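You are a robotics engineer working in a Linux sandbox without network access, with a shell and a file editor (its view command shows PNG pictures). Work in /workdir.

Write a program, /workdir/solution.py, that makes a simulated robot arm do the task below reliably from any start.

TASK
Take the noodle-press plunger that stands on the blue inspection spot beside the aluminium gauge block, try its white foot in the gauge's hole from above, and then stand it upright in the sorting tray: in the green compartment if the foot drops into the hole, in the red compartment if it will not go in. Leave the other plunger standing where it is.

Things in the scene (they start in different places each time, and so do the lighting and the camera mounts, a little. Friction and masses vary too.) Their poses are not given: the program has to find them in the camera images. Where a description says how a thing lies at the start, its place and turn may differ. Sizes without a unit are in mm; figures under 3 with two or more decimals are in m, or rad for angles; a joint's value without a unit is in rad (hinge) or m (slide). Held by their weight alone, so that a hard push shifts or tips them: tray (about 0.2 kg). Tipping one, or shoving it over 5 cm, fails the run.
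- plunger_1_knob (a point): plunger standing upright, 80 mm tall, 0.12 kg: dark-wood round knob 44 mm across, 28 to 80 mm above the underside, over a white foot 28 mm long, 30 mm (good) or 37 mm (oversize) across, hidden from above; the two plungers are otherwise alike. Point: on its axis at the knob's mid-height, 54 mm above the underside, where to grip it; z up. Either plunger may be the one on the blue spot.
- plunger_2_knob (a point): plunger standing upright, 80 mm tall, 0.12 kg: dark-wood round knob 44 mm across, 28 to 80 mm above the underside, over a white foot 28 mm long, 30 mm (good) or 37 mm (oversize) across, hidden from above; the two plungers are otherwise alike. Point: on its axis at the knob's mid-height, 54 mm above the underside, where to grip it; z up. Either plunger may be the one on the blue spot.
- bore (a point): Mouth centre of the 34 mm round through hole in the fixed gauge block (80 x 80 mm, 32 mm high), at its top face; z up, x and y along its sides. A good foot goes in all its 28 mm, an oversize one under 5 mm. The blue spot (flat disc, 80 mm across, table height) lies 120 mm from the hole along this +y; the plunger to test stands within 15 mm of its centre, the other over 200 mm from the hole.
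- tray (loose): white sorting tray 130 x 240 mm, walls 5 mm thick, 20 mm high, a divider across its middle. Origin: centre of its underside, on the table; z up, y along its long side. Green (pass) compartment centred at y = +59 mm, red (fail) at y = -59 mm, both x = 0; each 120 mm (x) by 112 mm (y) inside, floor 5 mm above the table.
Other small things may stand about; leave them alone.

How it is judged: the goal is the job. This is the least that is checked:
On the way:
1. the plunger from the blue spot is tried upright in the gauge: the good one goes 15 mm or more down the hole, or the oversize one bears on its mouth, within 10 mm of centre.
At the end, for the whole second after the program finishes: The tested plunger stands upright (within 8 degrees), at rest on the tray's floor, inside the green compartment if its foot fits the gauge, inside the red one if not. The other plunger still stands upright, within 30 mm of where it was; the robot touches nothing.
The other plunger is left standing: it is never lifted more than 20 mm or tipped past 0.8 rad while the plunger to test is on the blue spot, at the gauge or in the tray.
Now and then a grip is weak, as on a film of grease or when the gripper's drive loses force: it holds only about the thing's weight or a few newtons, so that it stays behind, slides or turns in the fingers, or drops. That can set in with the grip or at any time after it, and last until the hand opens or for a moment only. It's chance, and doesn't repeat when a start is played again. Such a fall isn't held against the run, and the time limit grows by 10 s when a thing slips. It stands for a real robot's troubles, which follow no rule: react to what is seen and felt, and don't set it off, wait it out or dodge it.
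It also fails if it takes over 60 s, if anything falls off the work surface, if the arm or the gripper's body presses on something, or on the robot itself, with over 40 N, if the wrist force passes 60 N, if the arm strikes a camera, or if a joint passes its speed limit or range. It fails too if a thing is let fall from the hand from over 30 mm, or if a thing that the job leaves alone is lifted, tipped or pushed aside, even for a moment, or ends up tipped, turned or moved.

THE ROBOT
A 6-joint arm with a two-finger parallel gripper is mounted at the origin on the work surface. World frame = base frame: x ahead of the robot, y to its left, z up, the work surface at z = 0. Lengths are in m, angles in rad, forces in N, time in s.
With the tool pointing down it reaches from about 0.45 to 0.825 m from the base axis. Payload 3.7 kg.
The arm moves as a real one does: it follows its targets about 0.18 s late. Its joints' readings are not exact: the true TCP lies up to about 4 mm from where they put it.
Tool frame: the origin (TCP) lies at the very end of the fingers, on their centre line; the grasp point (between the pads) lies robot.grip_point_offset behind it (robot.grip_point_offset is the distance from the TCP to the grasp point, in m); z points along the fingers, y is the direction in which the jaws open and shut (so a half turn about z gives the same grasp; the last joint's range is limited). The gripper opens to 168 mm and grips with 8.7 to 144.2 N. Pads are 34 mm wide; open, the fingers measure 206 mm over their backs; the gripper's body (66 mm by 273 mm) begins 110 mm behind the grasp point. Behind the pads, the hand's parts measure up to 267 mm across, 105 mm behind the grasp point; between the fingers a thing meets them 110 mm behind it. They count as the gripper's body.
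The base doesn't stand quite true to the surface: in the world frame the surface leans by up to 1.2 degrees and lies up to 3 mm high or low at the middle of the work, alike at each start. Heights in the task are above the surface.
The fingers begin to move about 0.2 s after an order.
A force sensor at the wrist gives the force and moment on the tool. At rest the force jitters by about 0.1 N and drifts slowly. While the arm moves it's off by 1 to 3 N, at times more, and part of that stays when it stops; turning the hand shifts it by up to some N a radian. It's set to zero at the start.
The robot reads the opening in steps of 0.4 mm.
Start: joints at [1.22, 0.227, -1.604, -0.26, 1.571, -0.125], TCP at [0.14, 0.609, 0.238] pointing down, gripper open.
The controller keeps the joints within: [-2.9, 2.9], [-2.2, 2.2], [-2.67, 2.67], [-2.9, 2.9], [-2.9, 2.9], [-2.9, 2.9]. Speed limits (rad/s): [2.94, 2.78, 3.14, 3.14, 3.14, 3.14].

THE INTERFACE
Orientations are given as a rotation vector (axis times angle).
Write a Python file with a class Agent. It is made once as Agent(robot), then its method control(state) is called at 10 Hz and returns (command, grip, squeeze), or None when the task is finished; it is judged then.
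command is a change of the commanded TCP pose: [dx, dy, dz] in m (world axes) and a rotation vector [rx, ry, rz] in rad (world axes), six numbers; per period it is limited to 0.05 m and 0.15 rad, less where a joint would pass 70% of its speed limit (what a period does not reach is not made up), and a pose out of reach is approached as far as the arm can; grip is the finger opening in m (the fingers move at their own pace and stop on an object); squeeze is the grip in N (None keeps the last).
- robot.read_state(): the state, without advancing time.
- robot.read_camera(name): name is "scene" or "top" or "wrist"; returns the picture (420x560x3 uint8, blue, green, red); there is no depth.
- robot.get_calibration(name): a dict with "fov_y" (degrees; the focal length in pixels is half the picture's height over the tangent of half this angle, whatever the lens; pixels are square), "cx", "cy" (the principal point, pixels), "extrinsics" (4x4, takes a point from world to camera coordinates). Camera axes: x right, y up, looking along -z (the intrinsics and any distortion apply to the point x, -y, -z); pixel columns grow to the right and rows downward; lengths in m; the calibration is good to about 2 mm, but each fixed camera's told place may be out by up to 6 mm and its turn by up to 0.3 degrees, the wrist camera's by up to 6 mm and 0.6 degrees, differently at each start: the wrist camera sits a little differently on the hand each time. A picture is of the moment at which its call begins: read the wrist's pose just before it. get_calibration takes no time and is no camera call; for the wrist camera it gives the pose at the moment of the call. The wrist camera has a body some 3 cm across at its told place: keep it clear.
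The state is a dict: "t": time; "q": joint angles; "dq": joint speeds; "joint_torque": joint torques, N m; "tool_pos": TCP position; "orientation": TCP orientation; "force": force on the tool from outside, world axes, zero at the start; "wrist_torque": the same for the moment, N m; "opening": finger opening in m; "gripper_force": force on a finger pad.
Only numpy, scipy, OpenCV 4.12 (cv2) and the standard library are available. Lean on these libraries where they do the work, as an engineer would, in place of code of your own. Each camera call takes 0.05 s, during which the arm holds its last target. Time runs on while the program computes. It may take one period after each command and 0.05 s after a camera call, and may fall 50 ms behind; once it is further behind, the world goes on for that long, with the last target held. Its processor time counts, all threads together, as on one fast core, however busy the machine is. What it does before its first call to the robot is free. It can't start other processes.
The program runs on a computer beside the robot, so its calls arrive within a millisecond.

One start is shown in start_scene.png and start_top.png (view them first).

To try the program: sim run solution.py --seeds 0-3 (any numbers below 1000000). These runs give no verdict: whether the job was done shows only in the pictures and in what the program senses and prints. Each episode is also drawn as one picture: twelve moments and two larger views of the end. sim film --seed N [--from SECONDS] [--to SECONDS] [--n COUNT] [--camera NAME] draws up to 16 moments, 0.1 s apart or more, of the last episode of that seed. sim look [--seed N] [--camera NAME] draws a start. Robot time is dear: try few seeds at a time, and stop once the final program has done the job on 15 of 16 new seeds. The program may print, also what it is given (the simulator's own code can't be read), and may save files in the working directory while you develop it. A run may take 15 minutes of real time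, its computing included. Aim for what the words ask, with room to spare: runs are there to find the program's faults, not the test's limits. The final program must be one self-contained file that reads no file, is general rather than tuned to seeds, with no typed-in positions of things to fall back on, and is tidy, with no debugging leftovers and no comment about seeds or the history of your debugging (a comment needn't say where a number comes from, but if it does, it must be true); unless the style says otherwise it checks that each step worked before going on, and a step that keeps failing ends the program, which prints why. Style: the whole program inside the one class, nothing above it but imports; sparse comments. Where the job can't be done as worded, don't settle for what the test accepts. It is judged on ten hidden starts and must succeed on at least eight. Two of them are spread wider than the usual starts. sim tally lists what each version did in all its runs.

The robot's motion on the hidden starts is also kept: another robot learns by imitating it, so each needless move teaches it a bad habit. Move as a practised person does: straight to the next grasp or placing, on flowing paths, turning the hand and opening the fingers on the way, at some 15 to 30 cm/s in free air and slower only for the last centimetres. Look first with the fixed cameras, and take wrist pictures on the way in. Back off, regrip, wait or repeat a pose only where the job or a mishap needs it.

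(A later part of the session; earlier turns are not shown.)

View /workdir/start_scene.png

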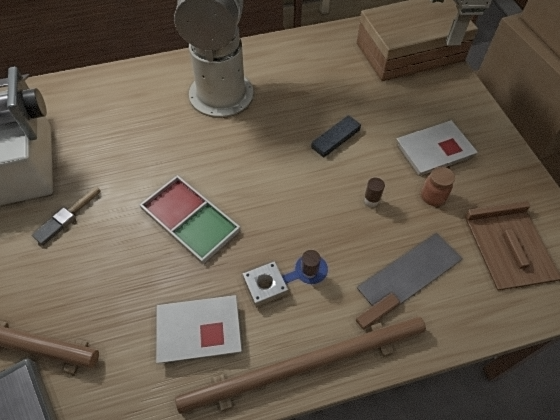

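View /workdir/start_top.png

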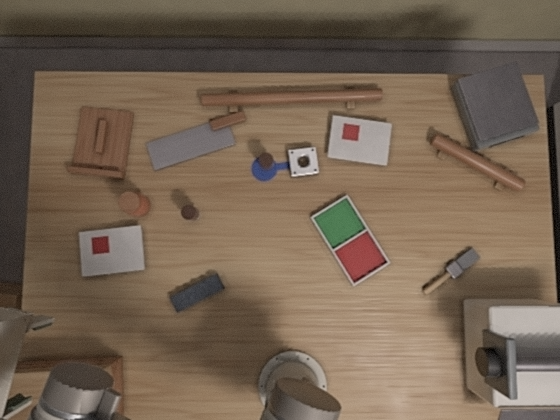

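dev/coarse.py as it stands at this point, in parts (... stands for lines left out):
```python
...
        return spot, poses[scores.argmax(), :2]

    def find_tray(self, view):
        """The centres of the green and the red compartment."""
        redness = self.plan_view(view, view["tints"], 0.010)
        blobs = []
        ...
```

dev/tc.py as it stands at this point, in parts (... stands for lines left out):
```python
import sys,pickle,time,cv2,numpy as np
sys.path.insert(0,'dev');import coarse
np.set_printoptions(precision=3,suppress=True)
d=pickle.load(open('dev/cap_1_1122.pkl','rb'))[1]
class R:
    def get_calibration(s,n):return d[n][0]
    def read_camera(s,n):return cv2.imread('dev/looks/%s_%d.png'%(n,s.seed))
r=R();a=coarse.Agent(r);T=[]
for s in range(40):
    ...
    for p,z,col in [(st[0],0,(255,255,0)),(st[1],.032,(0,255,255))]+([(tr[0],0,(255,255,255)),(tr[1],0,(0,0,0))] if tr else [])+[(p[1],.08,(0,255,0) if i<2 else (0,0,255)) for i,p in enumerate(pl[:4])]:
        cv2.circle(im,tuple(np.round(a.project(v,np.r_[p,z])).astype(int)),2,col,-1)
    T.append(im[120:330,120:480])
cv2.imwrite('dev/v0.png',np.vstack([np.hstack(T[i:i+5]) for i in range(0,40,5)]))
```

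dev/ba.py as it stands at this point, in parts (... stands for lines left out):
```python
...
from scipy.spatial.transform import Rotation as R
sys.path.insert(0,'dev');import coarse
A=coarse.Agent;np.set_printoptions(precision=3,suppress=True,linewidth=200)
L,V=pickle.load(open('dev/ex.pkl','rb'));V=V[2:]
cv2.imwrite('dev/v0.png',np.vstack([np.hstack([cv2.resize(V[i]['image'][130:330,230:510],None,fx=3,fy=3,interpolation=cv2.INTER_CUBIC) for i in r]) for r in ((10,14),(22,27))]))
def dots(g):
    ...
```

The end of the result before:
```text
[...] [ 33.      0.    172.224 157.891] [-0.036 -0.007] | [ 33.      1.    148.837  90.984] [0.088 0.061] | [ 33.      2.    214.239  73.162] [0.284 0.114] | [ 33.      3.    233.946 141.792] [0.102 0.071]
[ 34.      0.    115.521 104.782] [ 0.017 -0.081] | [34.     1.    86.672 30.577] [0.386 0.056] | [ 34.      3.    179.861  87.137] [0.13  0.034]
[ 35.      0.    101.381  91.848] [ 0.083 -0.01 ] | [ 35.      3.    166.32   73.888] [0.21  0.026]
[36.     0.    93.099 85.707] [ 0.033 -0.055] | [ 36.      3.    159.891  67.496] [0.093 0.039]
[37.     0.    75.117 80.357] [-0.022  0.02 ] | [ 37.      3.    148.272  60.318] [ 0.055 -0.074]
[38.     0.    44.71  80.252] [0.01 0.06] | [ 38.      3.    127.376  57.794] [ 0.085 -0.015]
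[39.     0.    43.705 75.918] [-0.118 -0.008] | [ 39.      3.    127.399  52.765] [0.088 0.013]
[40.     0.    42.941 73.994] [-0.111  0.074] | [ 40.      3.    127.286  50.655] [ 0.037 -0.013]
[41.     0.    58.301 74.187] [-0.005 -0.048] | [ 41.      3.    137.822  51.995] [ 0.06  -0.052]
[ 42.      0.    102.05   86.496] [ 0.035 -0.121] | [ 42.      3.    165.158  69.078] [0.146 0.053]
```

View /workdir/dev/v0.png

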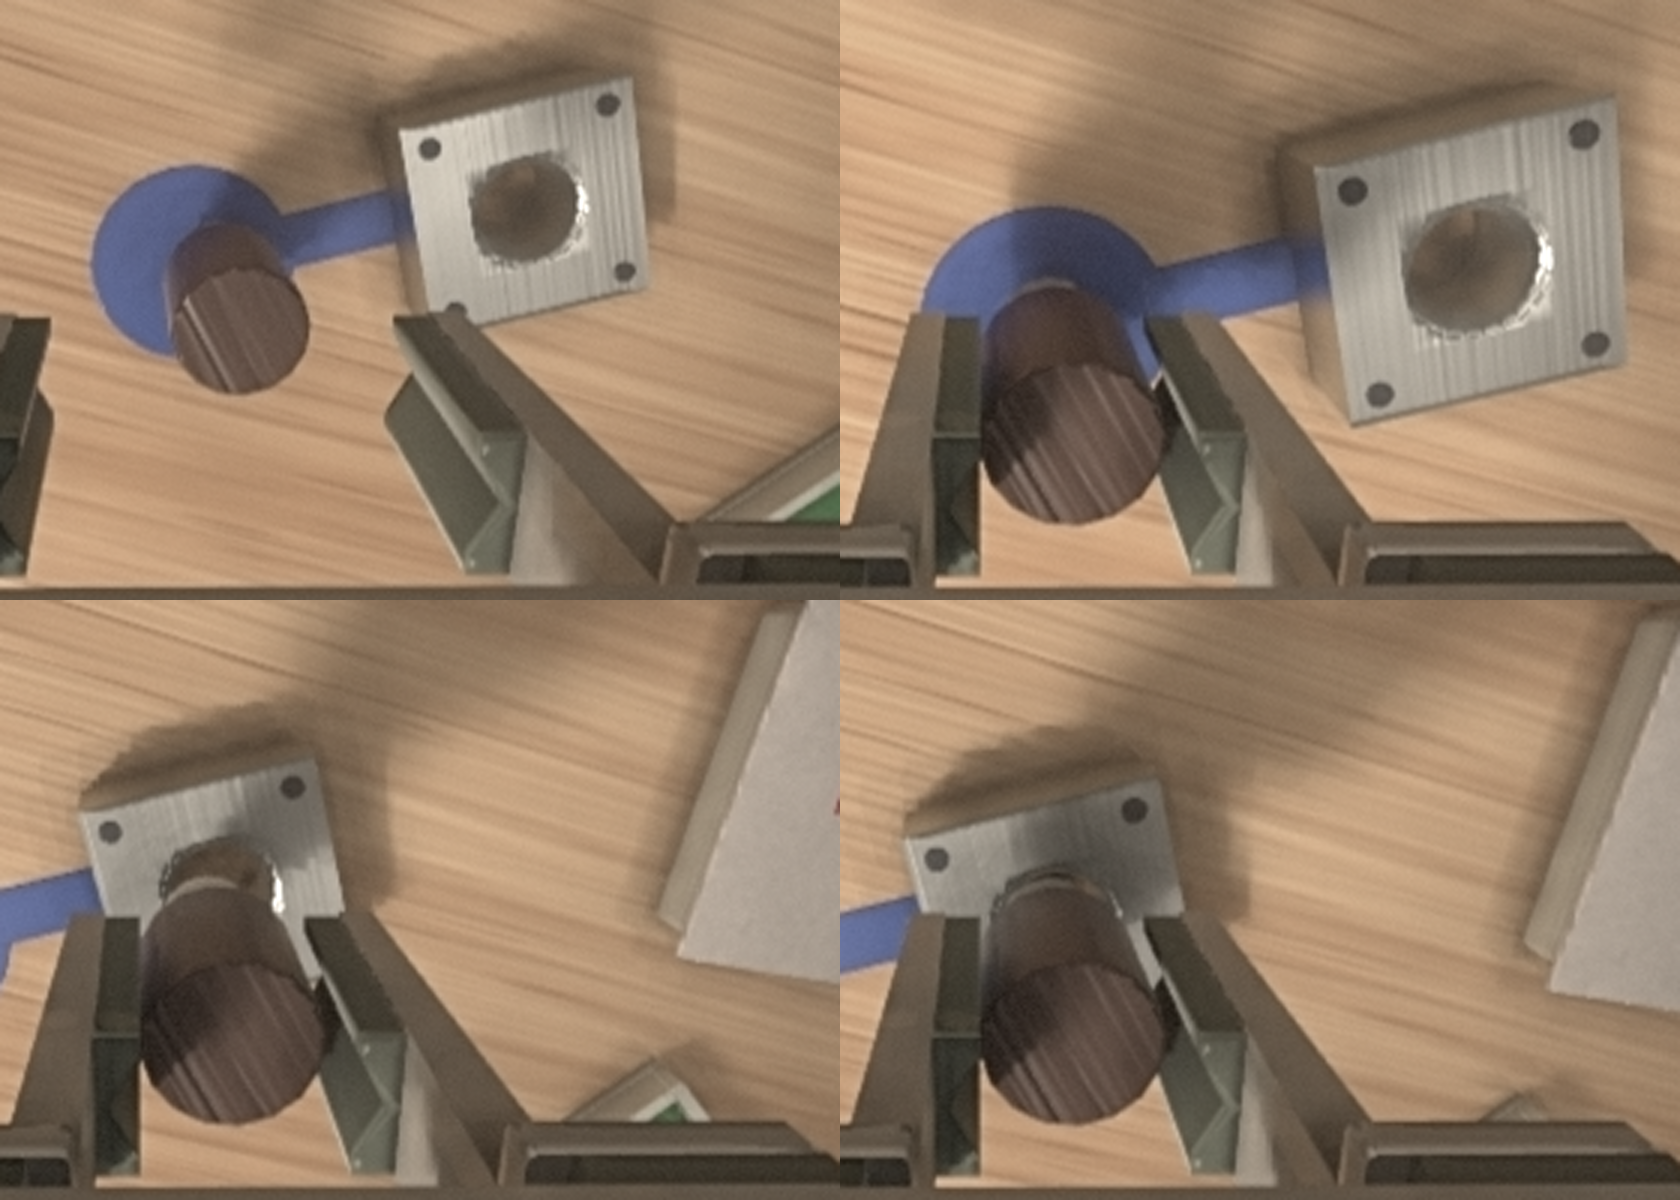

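```bash
cd /workdir; cat > solution.py <<'E'
import cv2
import numpy as np
from scipy import ndimage
from scipy.optimize import least_squares
from scipy.spatial.transform import Rotation


class Agent:
    """Tries a plunger in the gauge and stands it in the tray's pass or fail compartment.

    A plunger's pose is (knob centre, axis); the hand's is [x, y, z, yaw, pitch].
    """

    KNOB_R, KNOB_HALF, GRIP_H = 0.022, 0.026, 0.054
    GAUGE_H, GAUGE_HALF, SPOT_R, SPOT_OFFSET, TRAY_FLOOR = 0.032, 0.040, 0.040, 0.120, 0.005
    SCREWS = 0.031 * np.array([[1, 1, 0], [1, -1, 0], [-1, -1, 0], [-1, 1, 0]])
    UP = np.array([0.0, 0.0, 1.0])
    CELL = 0.004
    FAST, TURN_RATE, BLEND = 0.28, 1.0, 0.4
    OPEN, SQUEEZE = 0.078, 22.0

    class Failure(Exception):
        """The job cannot go on."""

    class Mishap(Exception):
        """The plunger has to be found and gripped anew."""

    def __init__(self, robot):
        self.robot = robot
        x, y = np.meshgrid(np.arange(0.2, 0.95, self.CELL), np.arange(-0.7, 0.7, self.CELL), indexing="ij")
        self.grid = np.stack([x, y, 0 * x], -1)
        # Wrist camera shift (3) and turn (3), hole centre (3), gauge heading, table slope (2).
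        self.site = np.zeros(12)
        self.site_prior = self.site
        self.sightings = []
        self.plunger = self.held = self.fits = None
        self.others = []
        self.looked = -1.0
        self.steps = self.job()

    # ---- Cameras

    def snap(self, name):
        self.state = self.robot.read_state()
        cal = self.robot.get_calibration(name)
        image = self.robot.read_camera(name)
        told = np.linalg.inv(cal["extrinsics"]) @ np.diag([1.0, -1.0, -1.0, 1.0])
        view = dict(image=image, colour=image.astype(np.float32), told=told, pose=told,
                    focal=image.shape[0] / 2 / np.tan(np.radians(cal["fov_y"]) / 2),
                    centre=np.array([cal["cx"], cal["cy"]]),
                    table=np.median(image[100:300:4, 100:460:4].reshape(-1, 3), 0))
        if name == "wrist":
            view["pose"] = told @ self.mount(self.site)
        return view

    @staticmethod
    def mount(site):
        error = np.eye(4)
        error[:3, :3], error[:3, 3] = Rotation.from_rotvec(site[3:6]).as_matrix(), site[:3]
        return error

    @staticmethod
    def project(view, points):
        local = (points - view["pose"][:3, 3]) @ view["pose"][:3, :3]
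        return view["centre"] + view["focal"] * local[..., :2] / np.maximum(local[..., 2:], 1e-3)

    @staticmethod
    def sample(image, pixels):
        return cv2.remap(image, pixels.astype(np.float32), None, cv2.INTER_LINEAR, borderMode=cv2.BORDER_REPLICATE)

    @staticmethod
    def unit(vectors):
        return vectors / (np.linalg.norm(vectors, axis=-1, keepdims=True) + 1e-12)

    @staticmethod
    def tints(view, colours):
        """Lightness, redness and blueness, as log ratios to the table's."""
        b, g, r = np.moveaxis(np.log((colours + 6) / (view["table"] + 6).astype(np.float32)), -1, 0)
        return g, r - g, b - g

    def plan_view(self, view, z):
        return self.sample(cv2.GaussianBlur(view["colour"], (0, 0), 0.7), self.project(view, self.grid + z * self.UP))

    def cell_xy(self, index):
        return self.grid[0, 0, :2] + self.CELL * np.asarray(index, float)

    # ---- Gauge and tray

    def find_station(self, view):
        """The centres of the blue spot and of the hole."""
        b, g, r = cv2.split(self.plan_view(view, 0) + 6)
        blue = np.clip((np.log(b / np.maximum(r, g)) - 0.04) / 0.1, 0, 1)
        radius = np.hypot(*np.mgrid[-15:16, -15:16] * self.CELL)
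        disc, rim = (radius > 0.02) & (radius < self.SPOT_R), (radius > self.SPOT_R) & (radius < 0.056)
        match = cv2.filter2D(blue, -1, disc / disc.sum() - rim / rim.sum())
        spot = self.cell_xy(np.unravel_index(match.argmax(), match.shape))
        u, v = np.mgrid[-7:8, -7:8].reshape(2, -1) * 0.0075
        around = np.maximum(abs(u), abs(v)) > self.GAUGE_HALF
        face = ~around & (np.hypot(u, v) > 0.022)

        def grey_square(poses):
            x, y, c, s = poses[:, :1], poses[:, 1:2], np.cos(poses[:, 2:]), np.sin(poses[:, 2:])
            points = np.stack(np.broadcast_arrays(x + c * u - s * v, y + s * u + c * v, self.GAUGE_H), -1)
            _, redness, blueness = self.tints(view, self.sample(view["colour"], self.project(view, points)))
            return np.clip((blueness - redness) / 0.25, 0, 1) @ (face / face.sum() - 0.7 * around / around.sum())

        turn = np.radians(np.arange(0, 360, 2.0))
        way = np.c_[np.cos(turn), np.sin(turn)]
        stripe = spot + way[:, None] * np.linspace(0.045, 0.065, 5)[:, None]
        stripe = self.sample(blue, (stripe - self.grid[0, 0, :2])[..., ::-1] / self.CELL).mean(1)
        poses = np.c_[spot + self.SPOT_OFFSET * way, turn]
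        poses = poses[np.argmax(grey_square(poses) + 0.5 * stripe)] + np.mgrid[-5:6, -5:6, 0:1].reshape(3, -1).T * 0.002
        scores = grey_square(poses)
        return np.array([spot, poses[scores.argmax(), :2]]) if min(match.max(), scores.max()) > 0.25 else None

    def find_tray(self, view):
        """The centres of the green and the red compartment."""
        _, redness, blueness = self.tints(view, self.plan_view(view, 0.010))
        for least in (1.0, 0.6, 0.3):  # glare bleaches the colours
            blobs = []
            for mask in ((redness < -0.2 - 0.12 * least) & (blueness < 0.3),
                         (redness > 0.25 * least) | (redness > 0.35 * least - 0.15) & (blueness > 0.1)):
                mask = cv2.morphologyEx(mask.astype(np.uint8), cv2.MORPH_OPEN, np.ones((5, 5), np.uint8))
                _, _, stats, centres = cv2.connectedComponentsWithStats(mask)
                share = stats[:, cv2.CC_STAT_AREA] * self.CELL ** 2 / (0.120 * 0.112)
                blobs.append([(self.cell_xy(c[::-1]), s) for c, s in zip(centres[1:], share[1:]) if 0.5 < s < 1.5])
            pairs = [(abs(np.linalg.norm(green - red) - 0.118) + 0.02 * (abs(1 - a) + abs(1 - b)), green, red)
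                     for green, a in blobs[0] for red, b in blobs[1]]
            misfit, *centres = min(pairs, key=lambda pair: pair[0], default=(1,))
            if misfit < 0.025:
                return np.array(centres)
        return None

    def screws(self, site):
        offsets = self.SCREWS @ Rotation.from_rotvec(site[9] * self.UP).as_matrix().T
        return site[6:9] + offsets + np.outer(offsets[:, :2] @ site[10:], self.UP)

    def table_z(self, xy):
        return self.site[8] - self.GAUGE_H + (xy[:2] - self.site[6:8]) @ self.site[10:]

    def sight_gauge(self, view):
        """Refines the gauge's pose and the wrist camera's mounting from the gauge's four dark screws."""
        step, reach = 0.0005, 8 if len(self.sightings) >= 6 else 34
        template = cv2.GaussianBlur((np.hypot(*np.mgrid[-13:14, -13:14]) > 8).astype(np.float32), (0, 0), 1.5)
        window = np.moveaxis(np.mgrid[-reach - 13:reach + 14, -reach - 13:reach + 14, 0:1][..., 0], 0, -1) * step
        screws, found = self.screws(self.site), {}
        for k, screw in enumerate(screws):
            patch = self.sample(view["colour"], self.project(view, screw + window))[..., 1].copy()
            match = cv2.matchTemplate(patch, template, cv2.TM_CCOEFF_NORMED)
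            i, j = np.unravel_index(match.argmax(), match.shape)
            if match[i, j] > 0.85 and 0 < min(i, j) and max(i, j) < 2 * reach and patch[i:i + 27, j:j + 27].std() > 5:
                peak = np.array([i + self.vertex(*match[i - 1:i + 2, j]), j + self.vertex(*match[i, j - 1:j + 2]), reach])
                found[k] = screw + (peak - reach) * step
        shifts = [point - screws[k] for k, point in found.items()]
        if len(found) < (1 if reach == 8 else 2) or np.ptp(shifts, axis=0).max() > 0.008:
            return
        self.sightings += [(k, view["told"], self.project(view, point)) for k, point in found.items()]
        which, told, pixels = map(np.array, zip(*self.sightings[-80:]))
        spread = np.array([0.0035] * 3 + [0.006] * 3 + [0.005] * 3 + [0.1, 0.012, 0.012])

        def misfit(site):
            poses = told @ self.mount(site)
            local = np.einsum("ni,nij->nj", self.screws(site)[which] - poses[:, :3, 3], poses[:, :3, :3])
            error = view["centre"] + view["focal"] * local[:, :2] / local[:, 2:] - pixels
            return np.r_[np.arcsinh(error.ravel() / 0.3), (site - self.site_prior) / spread]

        self.site = least_squares(misfit, self.site, x_scale=spread, max_nfev=12, ftol=1e-3).x
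        view["pose"] = view["told"] @ self.mount(self.site)

    @staticmethod
    def vertex(before, peak, after):
        return 0.5 * (after - before) / np.maximum(2 * peak - before - after, 1e-9)

    # ---- Plungers

    def knob_frame(self, view, centres, axes):
        """For each pose: the directions to the camera and across, square to the axis, and the visible half-angle."""
        eye = view["pose"][:3, 3] - centres
        eye = eye - axes * np.sum(eye * axes, -1, keepdims=True)
        front = self.unit(eye)
        half = np.arccos(np.minimum(self.KNOB_R / np.linalg.norm(eye, axis=-1, keepdims=True), 0.9))
        return front, np.cross(axes, front), half

    def outline(self, view, centres, axes):
        """Pixels on the knob's upper rim, lower rim and two sides, and their normals, for each pose."""
        front, across, half = self.knob_frame(view, centres, axes)
        rim = np.linspace(-np.pi, np.pi, 24, endpoint=False) + 0 * half
        angle = np.hstack([rim, half * np.linspace(-0.85, 0.85, 12), half * np.repeat([-1, 1], 6)])
        height = self.KNOB_HALF * np.r_[np.ones(24), -np.ones(12), np.tile(np.linspace(-0.85, 0.85, 6), 2)]
        basis, c, s = np.stack([front, across, axes], 1), np.cos(angle), np.sin(angle)
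        on_rim = np.arange(48) < 36
        points = centres[:, None] + np.stack([self.KNOB_R * c, self.KNOB_R * s, height + 0 * c], -1) @ basis
        tangents = np.stack([-s * on_rim, c * on_rim, ~on_rim + 0 * c], -1) @ basis
        pixels = self.project(view, points)
        return pixels, self.unit(self.project(view, points + 1e-4 * tangents) - pixels)[..., ::-1] * [1, -1]

    @staticmethod
    def contrast(a, b):
        step = (a - b) / ((a + b).mean(-1, keepdims=True) / 2 + 15)
        grey = step.mean(-1, keepdims=True)
        return np.sqrt(grey[..., 0] ** 2 + 4 * np.sum((step - grey) ** 2, -1))

    def rate(self, view, centres, axes):
        """How well each pose's outline lies on edges, and how like a dark brown knob on a pale foot it looks."""
        axes = np.broadcast_to(axes, centres.shape)
        pixels, normals = self.outline(view, centres, axes)
        edges = self.contrast(*(self.sample(view["colour"], pixels + side * normals) for side in (-1.2, 1.2)))
        front, across, _ = self.knob_frame(view, centres, axes)
        probes = [(0.022 * np.cos(a), 0.022 * np.sin(a), z) for a in (-0.7, 0, 0.7) for z in (-0.016, 0, 0.016)]
        probes += [(0.015, side, -0.048) for side in (-0.005, 0, 0.005)]
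        points = centres[:, None] + np.array(probes) @ np.stack([front, across, axes], 1)
        light, redness, blueness = self.tints(view, self.sample(view["colour"], self.project(view, points)))
        brown = self.brownness(light, redness)[:, :9].mean(1)
        pale = np.clip((blueness - redness) / 0.15, 0, 1)[:, 9:].mean(1)
        return np.tanh(edges / 0.35).mean(1), brown * (0.7 + 0.3 * pale)

    @staticmethod
    def brownness(light, redness):
        return np.clip(-light / 0.5, 0, 1) * np.clip(np.minimum(redness + 0.13, 0.5 - redness) / 0.15, 0, 1)

    def fit_plunger(self, view, centres, axes, spread):
        """Takes the best of the given poses and fits it to the edges; spread bounds the change in place and lean."""
        axes = np.broadcast_to(axes, centres.shape)
        edges, looks = self.rate(view, centres, axes)
        best = np.argmax(edges * (0.5 + looks))
        leans = np.linalg.svd(axes[best][None])[2][1:]
        offsets, change = np.arange(-3.5, 3.6, 0.5), np.zeros(5)

        def pose(change):
            return centres[best][None] + change[:3], self.unit(axes[best] + change[3:] @ leans)[None]

        for _ in range(2):
            (pixels,), (normals,) = self.outline(view, *pose(change))
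            profile = self.sample(view["colour"], pixels[:, None] + normals[:, None] * offsets[:, None])
            strength = self.contrast(profile[:, 3:], profile[:, :-3])
            where = (offsets[3:] + offsets[:-3]) / 2
            rows, peak = np.arange(len(pixels)), 1 + np.argmax((strength * np.exp(-where ** 2 / 10))[:, 1:-1], 1)
            around = [strength[rows, peak + k] for k in (-1, 0, 1)]
            seen = pixels + normals * (where[peak] + 0.5 * np.clip(self.vertex(*around), -1, 1))[:, None]
            weight = np.tanh(around[1] / 0.2)

            def misfit(change):
                error = np.sum((self.outline(view, *pose(change))[0][0] - seen) * normals, -1)
                return np.r_[weight * np.arctan(error / 0.6), change / spread]

            change = least_squares(misfit, change, x_scale=spread, max_nfev=6, ftol=1e-2).x
        (centre,), (axis,) = pose(change)
        edges, looks = self.rate(view, centre[None], axis[None])
        return centre, axis, edges[0] * (0.5 + looks[0])

    def find_plungers(self, view, near, within, lying=False):
        """Plunger-like things in a picture as (score, centre, axis), the likeliest first."""
        height = self.KNOB_R if lying else self.GRIP_H
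        brown = self.brownness(*self.tints(view, self.plan_view(view, height))[:2])
        blobs = cv2.GaussianBlur(brown, (0, 0), 3) - 0.7 * cv2.GaussianBlur(brown, (0, 0), 9)
        blobs[np.linalg.norm(self.grid[..., :2] - near[:2], axis=-1) > within] = 0
        peaks = np.argwhere((blobs == ndimage.maximum_filter(blobs, 11)) & (blobs > 0.1))
        turn = np.radians(np.arange(0, 360, 15))
        ways = np.c_[np.cos(turn), np.sin(turn), 0 * turn] if lying else self.UP[None]
        shifts = self.square(0.008, 0.004) if lying else self.square(0.018, 0.003)
        found = []
        for peak in sorted(peaks, key=lambda peak: -blobs[tuple(peak)])[:14]:
            centres = np.repeat(np.r_[self.cell_xy(peak), height] + shifts, len(ways), 0)
            axes = np.tile(ways, (len(shifts), 1))
            scores = np.multiply(*self.rate(view, centres, axes))
            found.append((scores.max(), centres[scores.argmax()], axes[scores.argmax()]))
        return sorted(found, key=lambda thing: -thing[0])

    @staticmethod
    def square(reach, step):
        n = round(reach / step)
        return np.mgrid[-n:n + 1, -n:n + 1, 0:1].reshape(3, -1).T * step

    def job(self):
        yield
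E
cat > dev/tc.py <<'E'
import sys,pickle,time,cv2,numpy as np
sys.path.insert(0,'.');import solution
np.set_printoptions(precision=3,suppress=True,linewidth=220)
d=pickle.load(open('dev/cap_1_1122.pkl','rb'))[1]
class R:
    def read_state(s):return d['state']
    def get_calibration(s,n):return d[n][0]
    def read_camera(s,n):return cv2.imread('dev/looks/%s_%d.png'%(n,s.seed))
r=R();a=solution.Agent(r);T=[]
for s in range(40):
    r.seed=s;t=time.process_time();out=[]
    for c in ('top','scene'):
        v=a.snap(c);st=a.find_station(v);tr=a.find_tray(v)
        out.append([x is not None and round(float(np.linalg.norm(x[0]-x[1])),3) for x in (st,tr)])
    pl=a.find_plungers(v,st[1],0.55)
    print(s,out,*[('%.2f'%p[0]+str(p[1][:2])) for p in pl[:5]],round(time.process_time()-t,2))
    im=v['image']
    for p,z,col in [(st[0],0,(255,255,0)),(st[1],.032,(0,255,255))]+([(tr[0],0,(255,255,255)),(tr[1],0,(0,0,0))] if tr is not None else [])+[(p[1][:2],.08,(0,255,0) if i<2 else (0,0,255)) for i,p in enumerate(pl[:3])]:
        cv2.circle(im,tuple(np.round(a.project(v,np.r_[p,z])).astype(int)),2,col,-1)
    T.append(im[120:330,120:480])
cv2.imwrite('dev/v0.png',np.vstack([np.hstack(T[i:i+5]) for i in range(0,40,5)]))
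E
OMP_NUM_THREADS=1 python3 dev/tc.py
cat > dev/tw.py <<'E'
import sys,pickle,time,cv2,numpy as np
from scipy.spatial.transform import Rotation as Ro
sys.path.insert(0,'.');import solution
np.set_printoptions(precision=1,suppress=True,linewidth=220)
L,V=pickle.load(open('dev/ex.pkl','rb'));V=V[2:]
a=solution.Agent(None);a.site[6:10]=[.653,.044,.032,2.1];a.site_prior=a.site.copy()
c=np.array([.596,.142,.054]);T=[]
for i,w in enumerate(V):
    if i<6: continue
    v=dict(w,colour=w['image'].astype(np.float32),told=w['pose'],table=np.median(w['image'][100:300:4,100:460:4].reshape(-1,3),0));v['pose']=v['told']@a.mount(a.site)
    t=time.process_time();n=len(a.sightings);a.sight_gauge(v);t1=time.process_time()
    R=Ro.from_rotvec(w['st']['orientation']).as_matrix();p=w['st']['tool_pos']
    if i<14 or i>38:
        c[2]=a.table_z(c)+.054+(i>38)*.005
        c,ax,sc=a.fit_plunger(v,c+a.square(.016,.002),a.UP,np.array([.005,.005,.002,.01,.01]));o=c
        h=R.T@(c-p)
    else:
        c,ax,sc=a.fit_plunger(v,p+R@h+a.square(.004,.001),a.UP,np.array([.005,.005,.005,.05,.05]));h=o=R.T@(c-p)
    print(i,len(a.sightings)-n,a.site*1e3,o*1e3,ax[:2]*1e3,'%.2f'%sc,np.array(a.rate(v,c[None],ax[None])).ravel()*100,'%.3f %.3f'%(t1-t,time.process_time()-t1))
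    im=cv2.resize(v['image'],None,fx=3,fy=3,interpolation=cv2.INTER_CUBIC)
    for q in a.outline(v,c[None],ax[None])[0][0]: cv2.circle(im,tuple(np.round(q*3+1).astype(int)),1,(0,255,0),-1)
    x,y=(a.project(v,c)*3).astype(int);T.append(im[y-160:y+160,x-160:x+160])
T=[T[i] for i in np.linspace(0,len(T)-1,15).astype(int)]
cv2.imwrite('dev/v1.png',np.vstack([np.hstack(T[i:i+5]) for i in range(0,15,5)]))
for k in range(0,len(L),12):print(L[k][0]['tool_pos']*1e3,np.round(L[k][0]['q'],2).tolist())
E
OMP_NUM_THREADS=1 python3 dev/tw.py
```

View /workdir/dev/v0.png

View /workdir/dev/v1.png

```text
0 [[0.12, 0.118], [0.117, 0.118]] 0.81[0.508 0.369] 0.79[0.669 0.08 ] 0.33[0.604 0.47 ] 0.30[0.622 0.606] 0.23[ 0.876 -0.25 ] 0.18
1 [[0.116, 0.115], [0.123, 0.12]] 0.84[0.486 0.285] 0.73[0.593 0.134] 0.31[0.591 0.486] 0.30[0.628 0.579] 0.27[0.862 0.167] 0.16
2 [[0.117, 0.113], [0.121, 0.118]] 0.72[0.542 0.161] 0.66[0.382 0.285] 0.29[0.579 0.446] 0.28[ 0.661 -0.562] 0.26[ 0.461 -0.066] 0.17
3 [[0.114, 0.117], [0.122, 0.118]] 0.88[0.426 0.201] 0.61[0.472 0.411] 0.31[0.802 0.17 ] 0.30[0.562 0.458] 0.27[ 0.715 -0.44 ] 0.18
4 [[0.116, 0.115], [0.122, 0.116]] 0.69[0.661 0.124] 0.68[0.505 0.326] 0.31[0.642 0.418] 0.25[0.577 0.466] 0.24[ 0.75  -0.447] 0.15
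5 [[0.12, 0.115], [0.122, 0.12]] 0.68[0.631 0.04 ] 0.48[0.37  0.475] 0.37[0.587 0.476] 0.37[0.807 0.157] 0.36[0.636 0.555] 0.17
6 [[0.118, 0.117], [0.122, 0.117]] 0.85[0.476 0.075] 0.61[0.404 0.33 ] 0.28[ 0.75  -0.439] 0.28[0.549 0.456] 0.26[0.522 0.486] 0.16
7 [[0.116, 0.118], [0.126, 0.119]] 0.81[0.582 0.168] 0.69[0.348 0.217] 0.30[0.813 0.195] 0.19[ 0.745 -0.426] 0.18[0.639 0.554] 0.15
8 [[0.116, 0.115], [0.121, 0.109]] 0.74[0.438 0.045] 0.64[0.481 0.33 ] 0.27[0.591 0.074] 0.26[0.581 0.466] 0.24[0.82  0.222] 0.17
9 [[0.118, 0.114], [0.122, 0.117]] 0.81[0.542 0.077] 0.77[0.541 0.396] 0.37[0.632 0.558] 0.34[0.562 0.467] 0.34[0.519 0.488] 0.17
10 [[0.117, 0.114], [0.12, 0.119]] 0.75[0.421 0.373] 0.67[0.524 0.004] 0.33[ 0.669 -0.608] 0.26[ 0.865 -0.252] 0.25[0.84  0.242] 0.17
11 [[0.116, 0.115], [0.122, 0.122]] 0.71[0.669 0.004] 0.67[0.557 0.233] 0.44[ 0.779 -0.189] 0.29[0.812 0.205] 0.29[ 0.885 -0.259] 0.18
12 [[0.117, 0.115], [0.121, 0.117]] 0.73[0.467 0.273] 0.69[0.564 0.284] 0.31[0.629 0.566] 0.28[0.801 0.204] 0.24[ 0.863 -0.027] 0.17
13 [[0.117, 0.115], [0.12, 0.116]] 0.75[0.494 0.422] 0.71[0.65  0.211] 0.33[0.621 0.42 ] 0.30[0.681 0.518] 0.28[0.819 0.542] 0.16
14 [[0.119, 0.116], [0.121, 0.119]] 0.72[0.382 0.256] 0.66[0.554 0.218] 0.22[ 0.712 -0.439] 0.19[0.696 0.645] 0.18[0.532 0.442] 0.16
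15 [[0.119, 0.115], [0.122, 0.119]] 0.84[0.636 0.074] 0.78[0.434 0.395] 0.27[ 0.739 -0.439] 0.25[0.554 0.51 ] 0.21[ 0.857 -0.519] 0.17
16 [[0.116, 0.111], [0.122, 0.115]] 0.88[0.458 0.097] 0.88[0.424 0.387] 0.38[ 0.744 -0.42 ] 0.31[ 0.881 -0.237] 0.27[0.552 0.498] 0.17
17 [[0.12, 0.116], [0.12, 0.118]] 0.81[0.56  0.201] 0.75[0.558 0.44 ] 0.52[0.513 0.509] 0.36[0.818 0.157] 0.33[0.589 0.058] 0.15
18 [[0.117, 0.116], [0.123, 0.12]] 0.84[0.558 0.221] 0.65[0.635 0.274] 0.24[0.573 0.475] 0.23[0.562 0.12 ] 0.22[ 0.884 -0.251] 0.16
19 [[0.119, 0.114], [0.122, 0.118]] 0.80[0.608 0.293] 0.79[0.659 0.157] 0.35[ 0.74  -0.432] 0.30[ 0.88  -0.252] 0.26[0.552 0.49 ] 0.18
20 [[0.118, 0.114], [0.122, 0.109]] 0.71[0.41  0.076] 0.63[0.498 0.301] 0.43[0.939 0.398] 0.32[ 0.759 -0.434] 0.32[ 0.739 -0.481] 0.17
21 [[0.118, 0.117], [0.119, 0.12]] 0.78[0.499 0.047] 0.72[0.582 0.32 ] 0.34[0.933 0.402] 0.28[0.526 0.449] 0.28[0.526 0.449] 0.17
22 [[0.122, 0.119], [0.12, 0.114]] 0.66[0.566 0.119] 0.59[0.49  0.402] 0.26[ 0.716 -0.43 ] 0.22[0.587 0.483] 0.21[0.822 0.16 ] 0.15
23 [[0.117, 0.114], [0.122, 0.116]] 0.75[0.473 0.439] 0.64[0.695 0.016] 0.24[ 0.725 -0.436] 0.19[ 0.678 -0.518] 0.19[ 0.631 -0.591] 0.17
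24 [[0.116, 0.116], [0.124, 0.121]] 0.82[0.439 0.273] 0.81[0.615 0.148] 0.36[0.553 0.501] 0.33[0.81  0.154] 0.28[ 0.73  -0.463] 0.17
25 [[0.116, 0.115], [0.12, 0.116]] 0.87[0.455 0.145] 0.76[0.521 0.388] 0.27[ 0.708 -0.435] 0.25[0.538 0.528] 0.25[0.594 0.458] 0.18
26 [[0.116, 0.115], [0.124, 0.119]] 0.70[0.501 0.086] 0.64[0.577 0.389] 0.31[ 0.582 -0.003] 0.29[ 0.696 -0.57 ] 0.28[0.805 0.228] 0.16
27 [[0.12, 0.115], [0.118, 0.116]] 0.73[0.486 0.244] 0.64[0.654 0.289] 0.31[0.837 0.158] 0.20[0.596 0.494] 0.17[0.7   0.538] 0.16
28 [[0.117, 0.115], [0.122, 0.118]] 0.66[0.551 0.218] 0.64[0.559 0.086] 0.26[ 0.749 -0.449] 0.18[0.871 0.255] 0.18[0.846 0.155] 0.18
29 [[0.119, 0.117], [0.122, 0.116]] 0.85[0.499 0.148] 0.75[0.463 0.381] 0.29[0.611 0.438] 0.28[ 0.724 -0.421] 0.23[0.644 0.542] 0.22
30 [[0.116, 0.118], [0.114, 0.118]] 0.82[0.505 0.061] 0.74[0.515 0.225] 0.30[ 0.763 -0.425] 0.27[0.806 0.21 ] 0.25[0.883 0.043] 0.25
31 [[0.116, 0.112], [0.122, 0.119]] 0.76[0.618 0.133] 0.72[0.567 0.393] 0.30[0.588 0.502] 0.23[ 0.662 -0.009] 0.23[ 0.758 -0.425] 0.17
32 [[0.12, 0.117], [0.12, 0.118]] 0.71[0.405 0.261] 0.31[0.514 0.198] 0.31[0.437 0.235] 0.30[ 0.673 -0.566] 0.29[0.835 0.259] 0.16
33 [[0.119, 0.118], [0.121, 0.116]] 0.72[0.565 0.285] 0.49[0.632 0.202] 0.28[0.592 0.477] 0.27[0.65  0.047] 0.25[0.673 0.615] 0.18
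34 [[0.116, 0.114], [0.126, 0.118]] 0.73[0.41 0.16] 0.66[0.527 0.278] 0.24[ 0.725 -0.435] 0.21[0.469 0.574] 0.20[0.536 0.474] 0.17
35 [[0.118, 0.118], [0.121, 0.115]] 0.69[0.542 0.043] 0.59[0.593 0.213] 0.34[ 0.636 -0.102] 0.29[ 0.692 -0.604] 0.26[ 0.749 -0.446] 0.17
36 [[0.122, 0.116], [0.12, 0.116]] 0.86[0.53  0.265] 0.81[0.534 0.165] 0.30[0.846 0.145] 0.27[ 0.752 -0.45 ] 0.22[0.594 0.424] 0.17
37 [[0.119, 0.117], [0.118, 0.117]] 0.64[0.563 0.154] 0.63[0.43  0.195] 0.28[0.828 0.142] 0.26[ 0.691 -0.595] 0.25[0.581 0.45 ] 0.18
38 [[0.114, 0.117], [0.124, 0.12]] 0.77[0.453 0.022] 0.71[0.539 0.406] 0.27[ 0.75  -0.532] 0.26[ 0.751 -0.421] 0.23[ 0.847 -0.505] 0.16
39 [[0.116, 0.107], [0.124, 0.114]] 0.74[0.544 0.358] 0.74[0.52  0.209] 0.23[0.561 0.491] 0.22[ 0.763 -0.428] 0.17[0.861 0.164] 0.19
6 2 [   0.2   -1.4   -1.2    1.3    1.2   -1.3  650.    42.4   30.4 2117.9    1.     0.3] [594.9 133.7  49.6] [0.5 1.8] 0.94 [65.4 93.6] 0.019 0.027
7 4 [  -0.2   -2.    -1.7    2.5    2.    -0.9  651.    42.6   29.8 2116.1   -6.4   12.2] [594.8 135.7  49.5] [-2.  7.] 0.74 [65.5 62.7] 0.011 0.027
8 4 [  -0.4   -1.8   -1.6    2.3    2.2   -0.   650.6   42.4   29.9 2116.3   -5.8   13.8] [593.7 136.1  49.5] [3.7 6.8] 0.72 [69.4 54.2] 0.009 0.031
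9 4 [  -0.4   -1.8   -1.6    2.2    2.2    0.1  650.5   42.5   30.  2116.7   -5.5   14.2] [593.  136.1  49. ] [6.7 2.8] 0.80 [73.3 59.5] 0.008 0.027
10 3 [  -0.4   -1.7   -1.6    2.3    2.3    0.3  650.4   42.4   30.  2116.7   -5.7   14.5] [592.8 136.   48.8] [9.3 2.5] 0.80 [71.3 62.1] 0.008 0.040
11 3 [  -0.7   -1.9   -1.4    4.9    4.6    1.6  651.4   42.3   30.3 2115.8   -4.    14.6] [593.3 135.5  48. ] [7.1 4.4] 0.91 [73.8 73.6] 0.011 0.035
12 3 [  -1.    -2.3   -1.3    5.2    6.3    2.2  651.9   42.4   30.6 2115.8   -4.1   15.6] [593.5 135.5  48.2] [7.6 4.8] 1.06 [75.6 89.6] 0.011 0.031
13 3 [  -1.1   -2.4   -1.3    5.1    6.7    2.4  652.    42.3   30.7 2116.    -4.4   16.5] [593.5 135.5  48.3] [8.5 5.2] 1.04 [75.7 86.9] 0.009 0.036
14 4 [  -1.    -2.1   -1.2    5.6    6.4    2.3  651.8   42.3   30.7 2116.    -3.5   16.4] [-4.4  0.7 -6.8] [-8.6 25.3] 0.57 [48.  69.2] 0.006 0.026
15 4 [  -0.9   -1.9   -1.2    5.8    6.3    2.3  651.7   42.3   30.7 2116.1   -3.1   16.5] [-6.7 -3.3 -3.2] [-5.4  2.3] 1.02 [71.5 92.1] 0.010 0.021
16 4 [  -0.9   -1.9   -1.1    5.9    6.2    2.3  651.7   42.3   30.6 2116.1   -2.8   16.2] [-7.2 -3.1 -2.3] [-6.4  5.6] 1.08 [73.9 96.7] 0.010 0.023
17 4 [  -0.9   -1.9   -1.1    5.9    6.2    2.3  651.7   42.3   30.6 2116.2   -2.7   15.8] [-5.8 -3.4 -4.6] [12.9 11.2] 1.02 [72.  92.1] 0.010 0.026
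18 4 [  -0.9   -2.1   -1.2    6.     6.2    2.5  651.9   42.3   30.6 2116.2   -2.2   15.6] [-6.4 -3.3 -3.3] [ 0.7 11.1] 0.99 [70.3 90.1] 0.010 0.021
19 3 [   0.8   -2.6   -1.4    6.3    5.5    5.2  652.6   41.    30.6 2113.4   -1.8   15.9] [-6.3 -1.9 -2.4] [-12.    4.3] 0.86 [72.1 69.7] 0.009 0.020
20 2 [   1.7   -2.8   -1.4    6.5    5.1    6.6  652.9   40.3   30.7 2112.1   -1.4   16.4] [-5.8 -1.  -2.6] [-15.7   8.8] 0.75 [63.3 69.2] 0.011 0.021
21 2 [   2.1   -2.8   -1.4    6.6    4.9    7.1  653.    40.    30.7 2111.6   -1.1   16.8] [-5.7 -0.7 -3. ] [-5.7  2.8] 0.80 [66.2 70.5] 0.009 0.027
22 2 [   2.3   -2.8   -1.4    6.7    4.8    7.4  653.    39.8   30.8 2111.4   -1.    17. ] [-6.  -0.4 -2.4] [-16.1   7.3] 0.81 [67.4 70.2] 0.009 0.023
23 2 [   2.5   -2.8   -1.4    6.7    4.7    7.6  653.    39.7   30.8 2111.2   -1.    17.2] [-5.3 -0.5 -3.5] [-0.2  0.7] 0.76 [65.6 65.1] 0.010 0.020
24 2 [   2.6   -2.7   -1.3    6.7    4.6    7.6  652.9   39.6   30.8 2111.1   -1.    17.3] [-5.8 -0.3 -2.9] [-6.8  2.5] 0.80 [66.8 69.2] 0.008 0.018
25 2 [   2.8   -2.7   -1.3    6.6    4.4    7.7  652.8   39.5   30.8 2111.    -1.    17.6] [-6.1 -0.2 -2.4] [-13.7  -0.8] 0.76 [66.2 65.4] 0.011 0.018
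26 2 [   2.9   -2.7   -1.2    6.6    4.3    7.9  652.8   39.4   30.7 2110.9   -1.1   17.6] [-5.7 -0.1 -3.2] [1.7 5.5] 0.71 [63.5 61.2] 0.008 0.018
27 2 [   3.1   -2.7   -1.     6.5    4.2    8.   652.8   39.2   30.5 2110.7   -1.2   17.6] [-4.9 -0.2 -4.5] [9.6 1.5] 0.71 [64.1 60.4] 0.009 0.019
28 2 [   3.3   -2.7   -0.9    6.4    4.     8.1  652.8   39.1   30.4 2110.5   -1.3   17.6] [-5.1 -0.2 -4.1] [ 2.3 -1.4] 0.66 [60.1 59.6] 0.010 0.019
29 2 [   3.3   -2.6   -0.9    6.4    3.9    8.1  652.7   39.1   30.4 2110.5   -1.3   17.7] [-5.5  0.1 -3.3] [2.2 5.3] 0.69 [62.7 59.5] 0.008 0.020
30 2 [   3.4   -2.6   -0.9    6.5    3.9    8.2  652.7   39.    30.4 2110.4   -1.3   17.6] [-5.5  0.1 -3.6] [3.  4.5] 0.85 [67.3 76.1] 0.007 0.019
31 2 [   3.3   -2.6   -0.9    6.4    3.9    8.1  652.7   39.    30.4 2110.4   -1.3   17.6] [-5.  -0.  -4.5] [21.2  9. ] 0.80 [68.5 66.5] 0.012 0.024
32 4 [   3.3   -2.6   -0.9    6.4    4.2    8.   652.8   39.1   30.6 2110.3   -1.4   18.1] [-5.  -0.  -4.6] [21.2  8. ] 0.89 [72.3 73.6] 0.009 0.022
33 4 [   3.3   -3.2   -1.1    5.7    5.3    8.2  653.3   39.    30.9 2110.    -2.3   18.2] [-4.5  0.4 -4.7] [18.6  9.2] 0.82 [69.1 69. ] 0.009 0.018
34 4 [   2.9   -4.6   -1.2    4.     6.9    8.9  654.2   39.3   31.2 2108.8   -5.2   17.1] [-4.4  0.4 -3.1] [1.1 3.5] 0.69 [69.5 49.7] 0.014 0.026
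35 3 [   1.    -3.5   -0.8    2.9    7.9    9.3  652.4   40.5   31.3 2108.5   -6.5   15. ] [-6.1 -1.2 -2.7] [-0.9  6.8] 0.52 [69.2 25.5] 0.011 0.030
36 3 [  -0.4   -2.2   -0.4    2.6    8.7    9.5  650.6   41.1   31.3 2108.7   -6.7   12.9] [-7.6 -2.4 -2.5] [ 1.2 16.9] 0.46 [69.8 16.3] 0.013 0.022
37 2 [  -0.7   -1.9   -0.2    2.5    9.4    9.6  650.2   41.2   31.3 2108.9   -6.8   10.6] [-7.8 -2.6 -2.6] [ 2.7 11.4] 0.38 [70.1  4.9] 0.009 0.023
38 2 [  -1.2   -1.4   -0.3    3.    10.1    9.6  649.9   41.3   31.6 2109.1   -6.2    8.8] [-7.8 -2.9 -4.5] [14.2 14.7] 0.32 [63.7  0.5] 0.012 0.023
39 2 [  -1.3   -1.4   -0.4    3.5   10.6    9.6  650.    41.4   31.6 2109.1   -6.1    8.1] [ 513.3 -174.2   58. ] [ 2.  -2.6] 0.42 [35.2 68.1] 0.010 0.028
40 2 [  -1.3   -1.4   -0.3    3.8   10.7    9.6  650.1   41.4   31.6 2109.    -6.     7.5] [ 512.5 -189.9   59.6] [-0.2 -2.2] 0.45 [41.7 57. ] 0.007 0.031
41 2 [  -1.2   -1.5   -0.4    4.1   10.7    9.6  650.4   41.3   31.6 2108.7   -5.8    6.8] [ 506.7 -193.8   58.2] [1.9 1.6] 0.54 [47.5 63.7] 0.009 0.021
42 3 [  -1.1   -1.5   -0.4    4.3   10.5    9.6  650.4   41.4   31.6 2108.6   -5.6    5.5] [ 507.5 -177.3   58.3] [-0.3  0.3] 0.35 [29.  70.9] 0.009 0.025
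[139.8 608.7 238. ] [1.22, 0.23, -1.6, -0.26, 1.57, -0.13]
[307.7 438.9 196. ] [0.81, 0.01, -1.99, -0.43, 1.57, -0.15]
[575.7 163.8 126.5] [0.15, 0.3, -1.89, -0.62, 1.57, -0.2]
[595.8 142.4  43.4] [0.11, 0.51, -1.91, -0.85, 1.57, -0.19]
[596.2 142.4  43.1] [0.11, 0.51, -1.91, -0.85, 1.57, -0.19]
[610.4 117.6  95.1] [0.06, 0.42, -1.84, -0.69, 1.57, -0.23]
[653.6  44.6  93.5] [-0.05, 0.5, -1.72, -0.65, 1.57, -0.35]
[652.9  44.6  73.2] [-0.05, 0.54, -1.74, -0.7, 1.57, -0.35]
[651.7  43.   74.1] [-0.05, 0.53, -1.74, -0.69, 1.57, -0.35]
[579.8 -86.2 100.9] [-0.28, 0.32, -1.97, -0.71, 1.57, -0.58]
[ 535.2 -163.7   61.5] [-0.44, 0.35, -2.09, -0.87, 1.57, -0.74]
[ 539.  -165.6   42.3] [-0.44, 0.41, -2.1, -0.95, 1.57, -0.74]
[ 535.2 -164.    74.3] [-0.44, 0.32, -2.08, -0.83, 1.57, -0.74]
```

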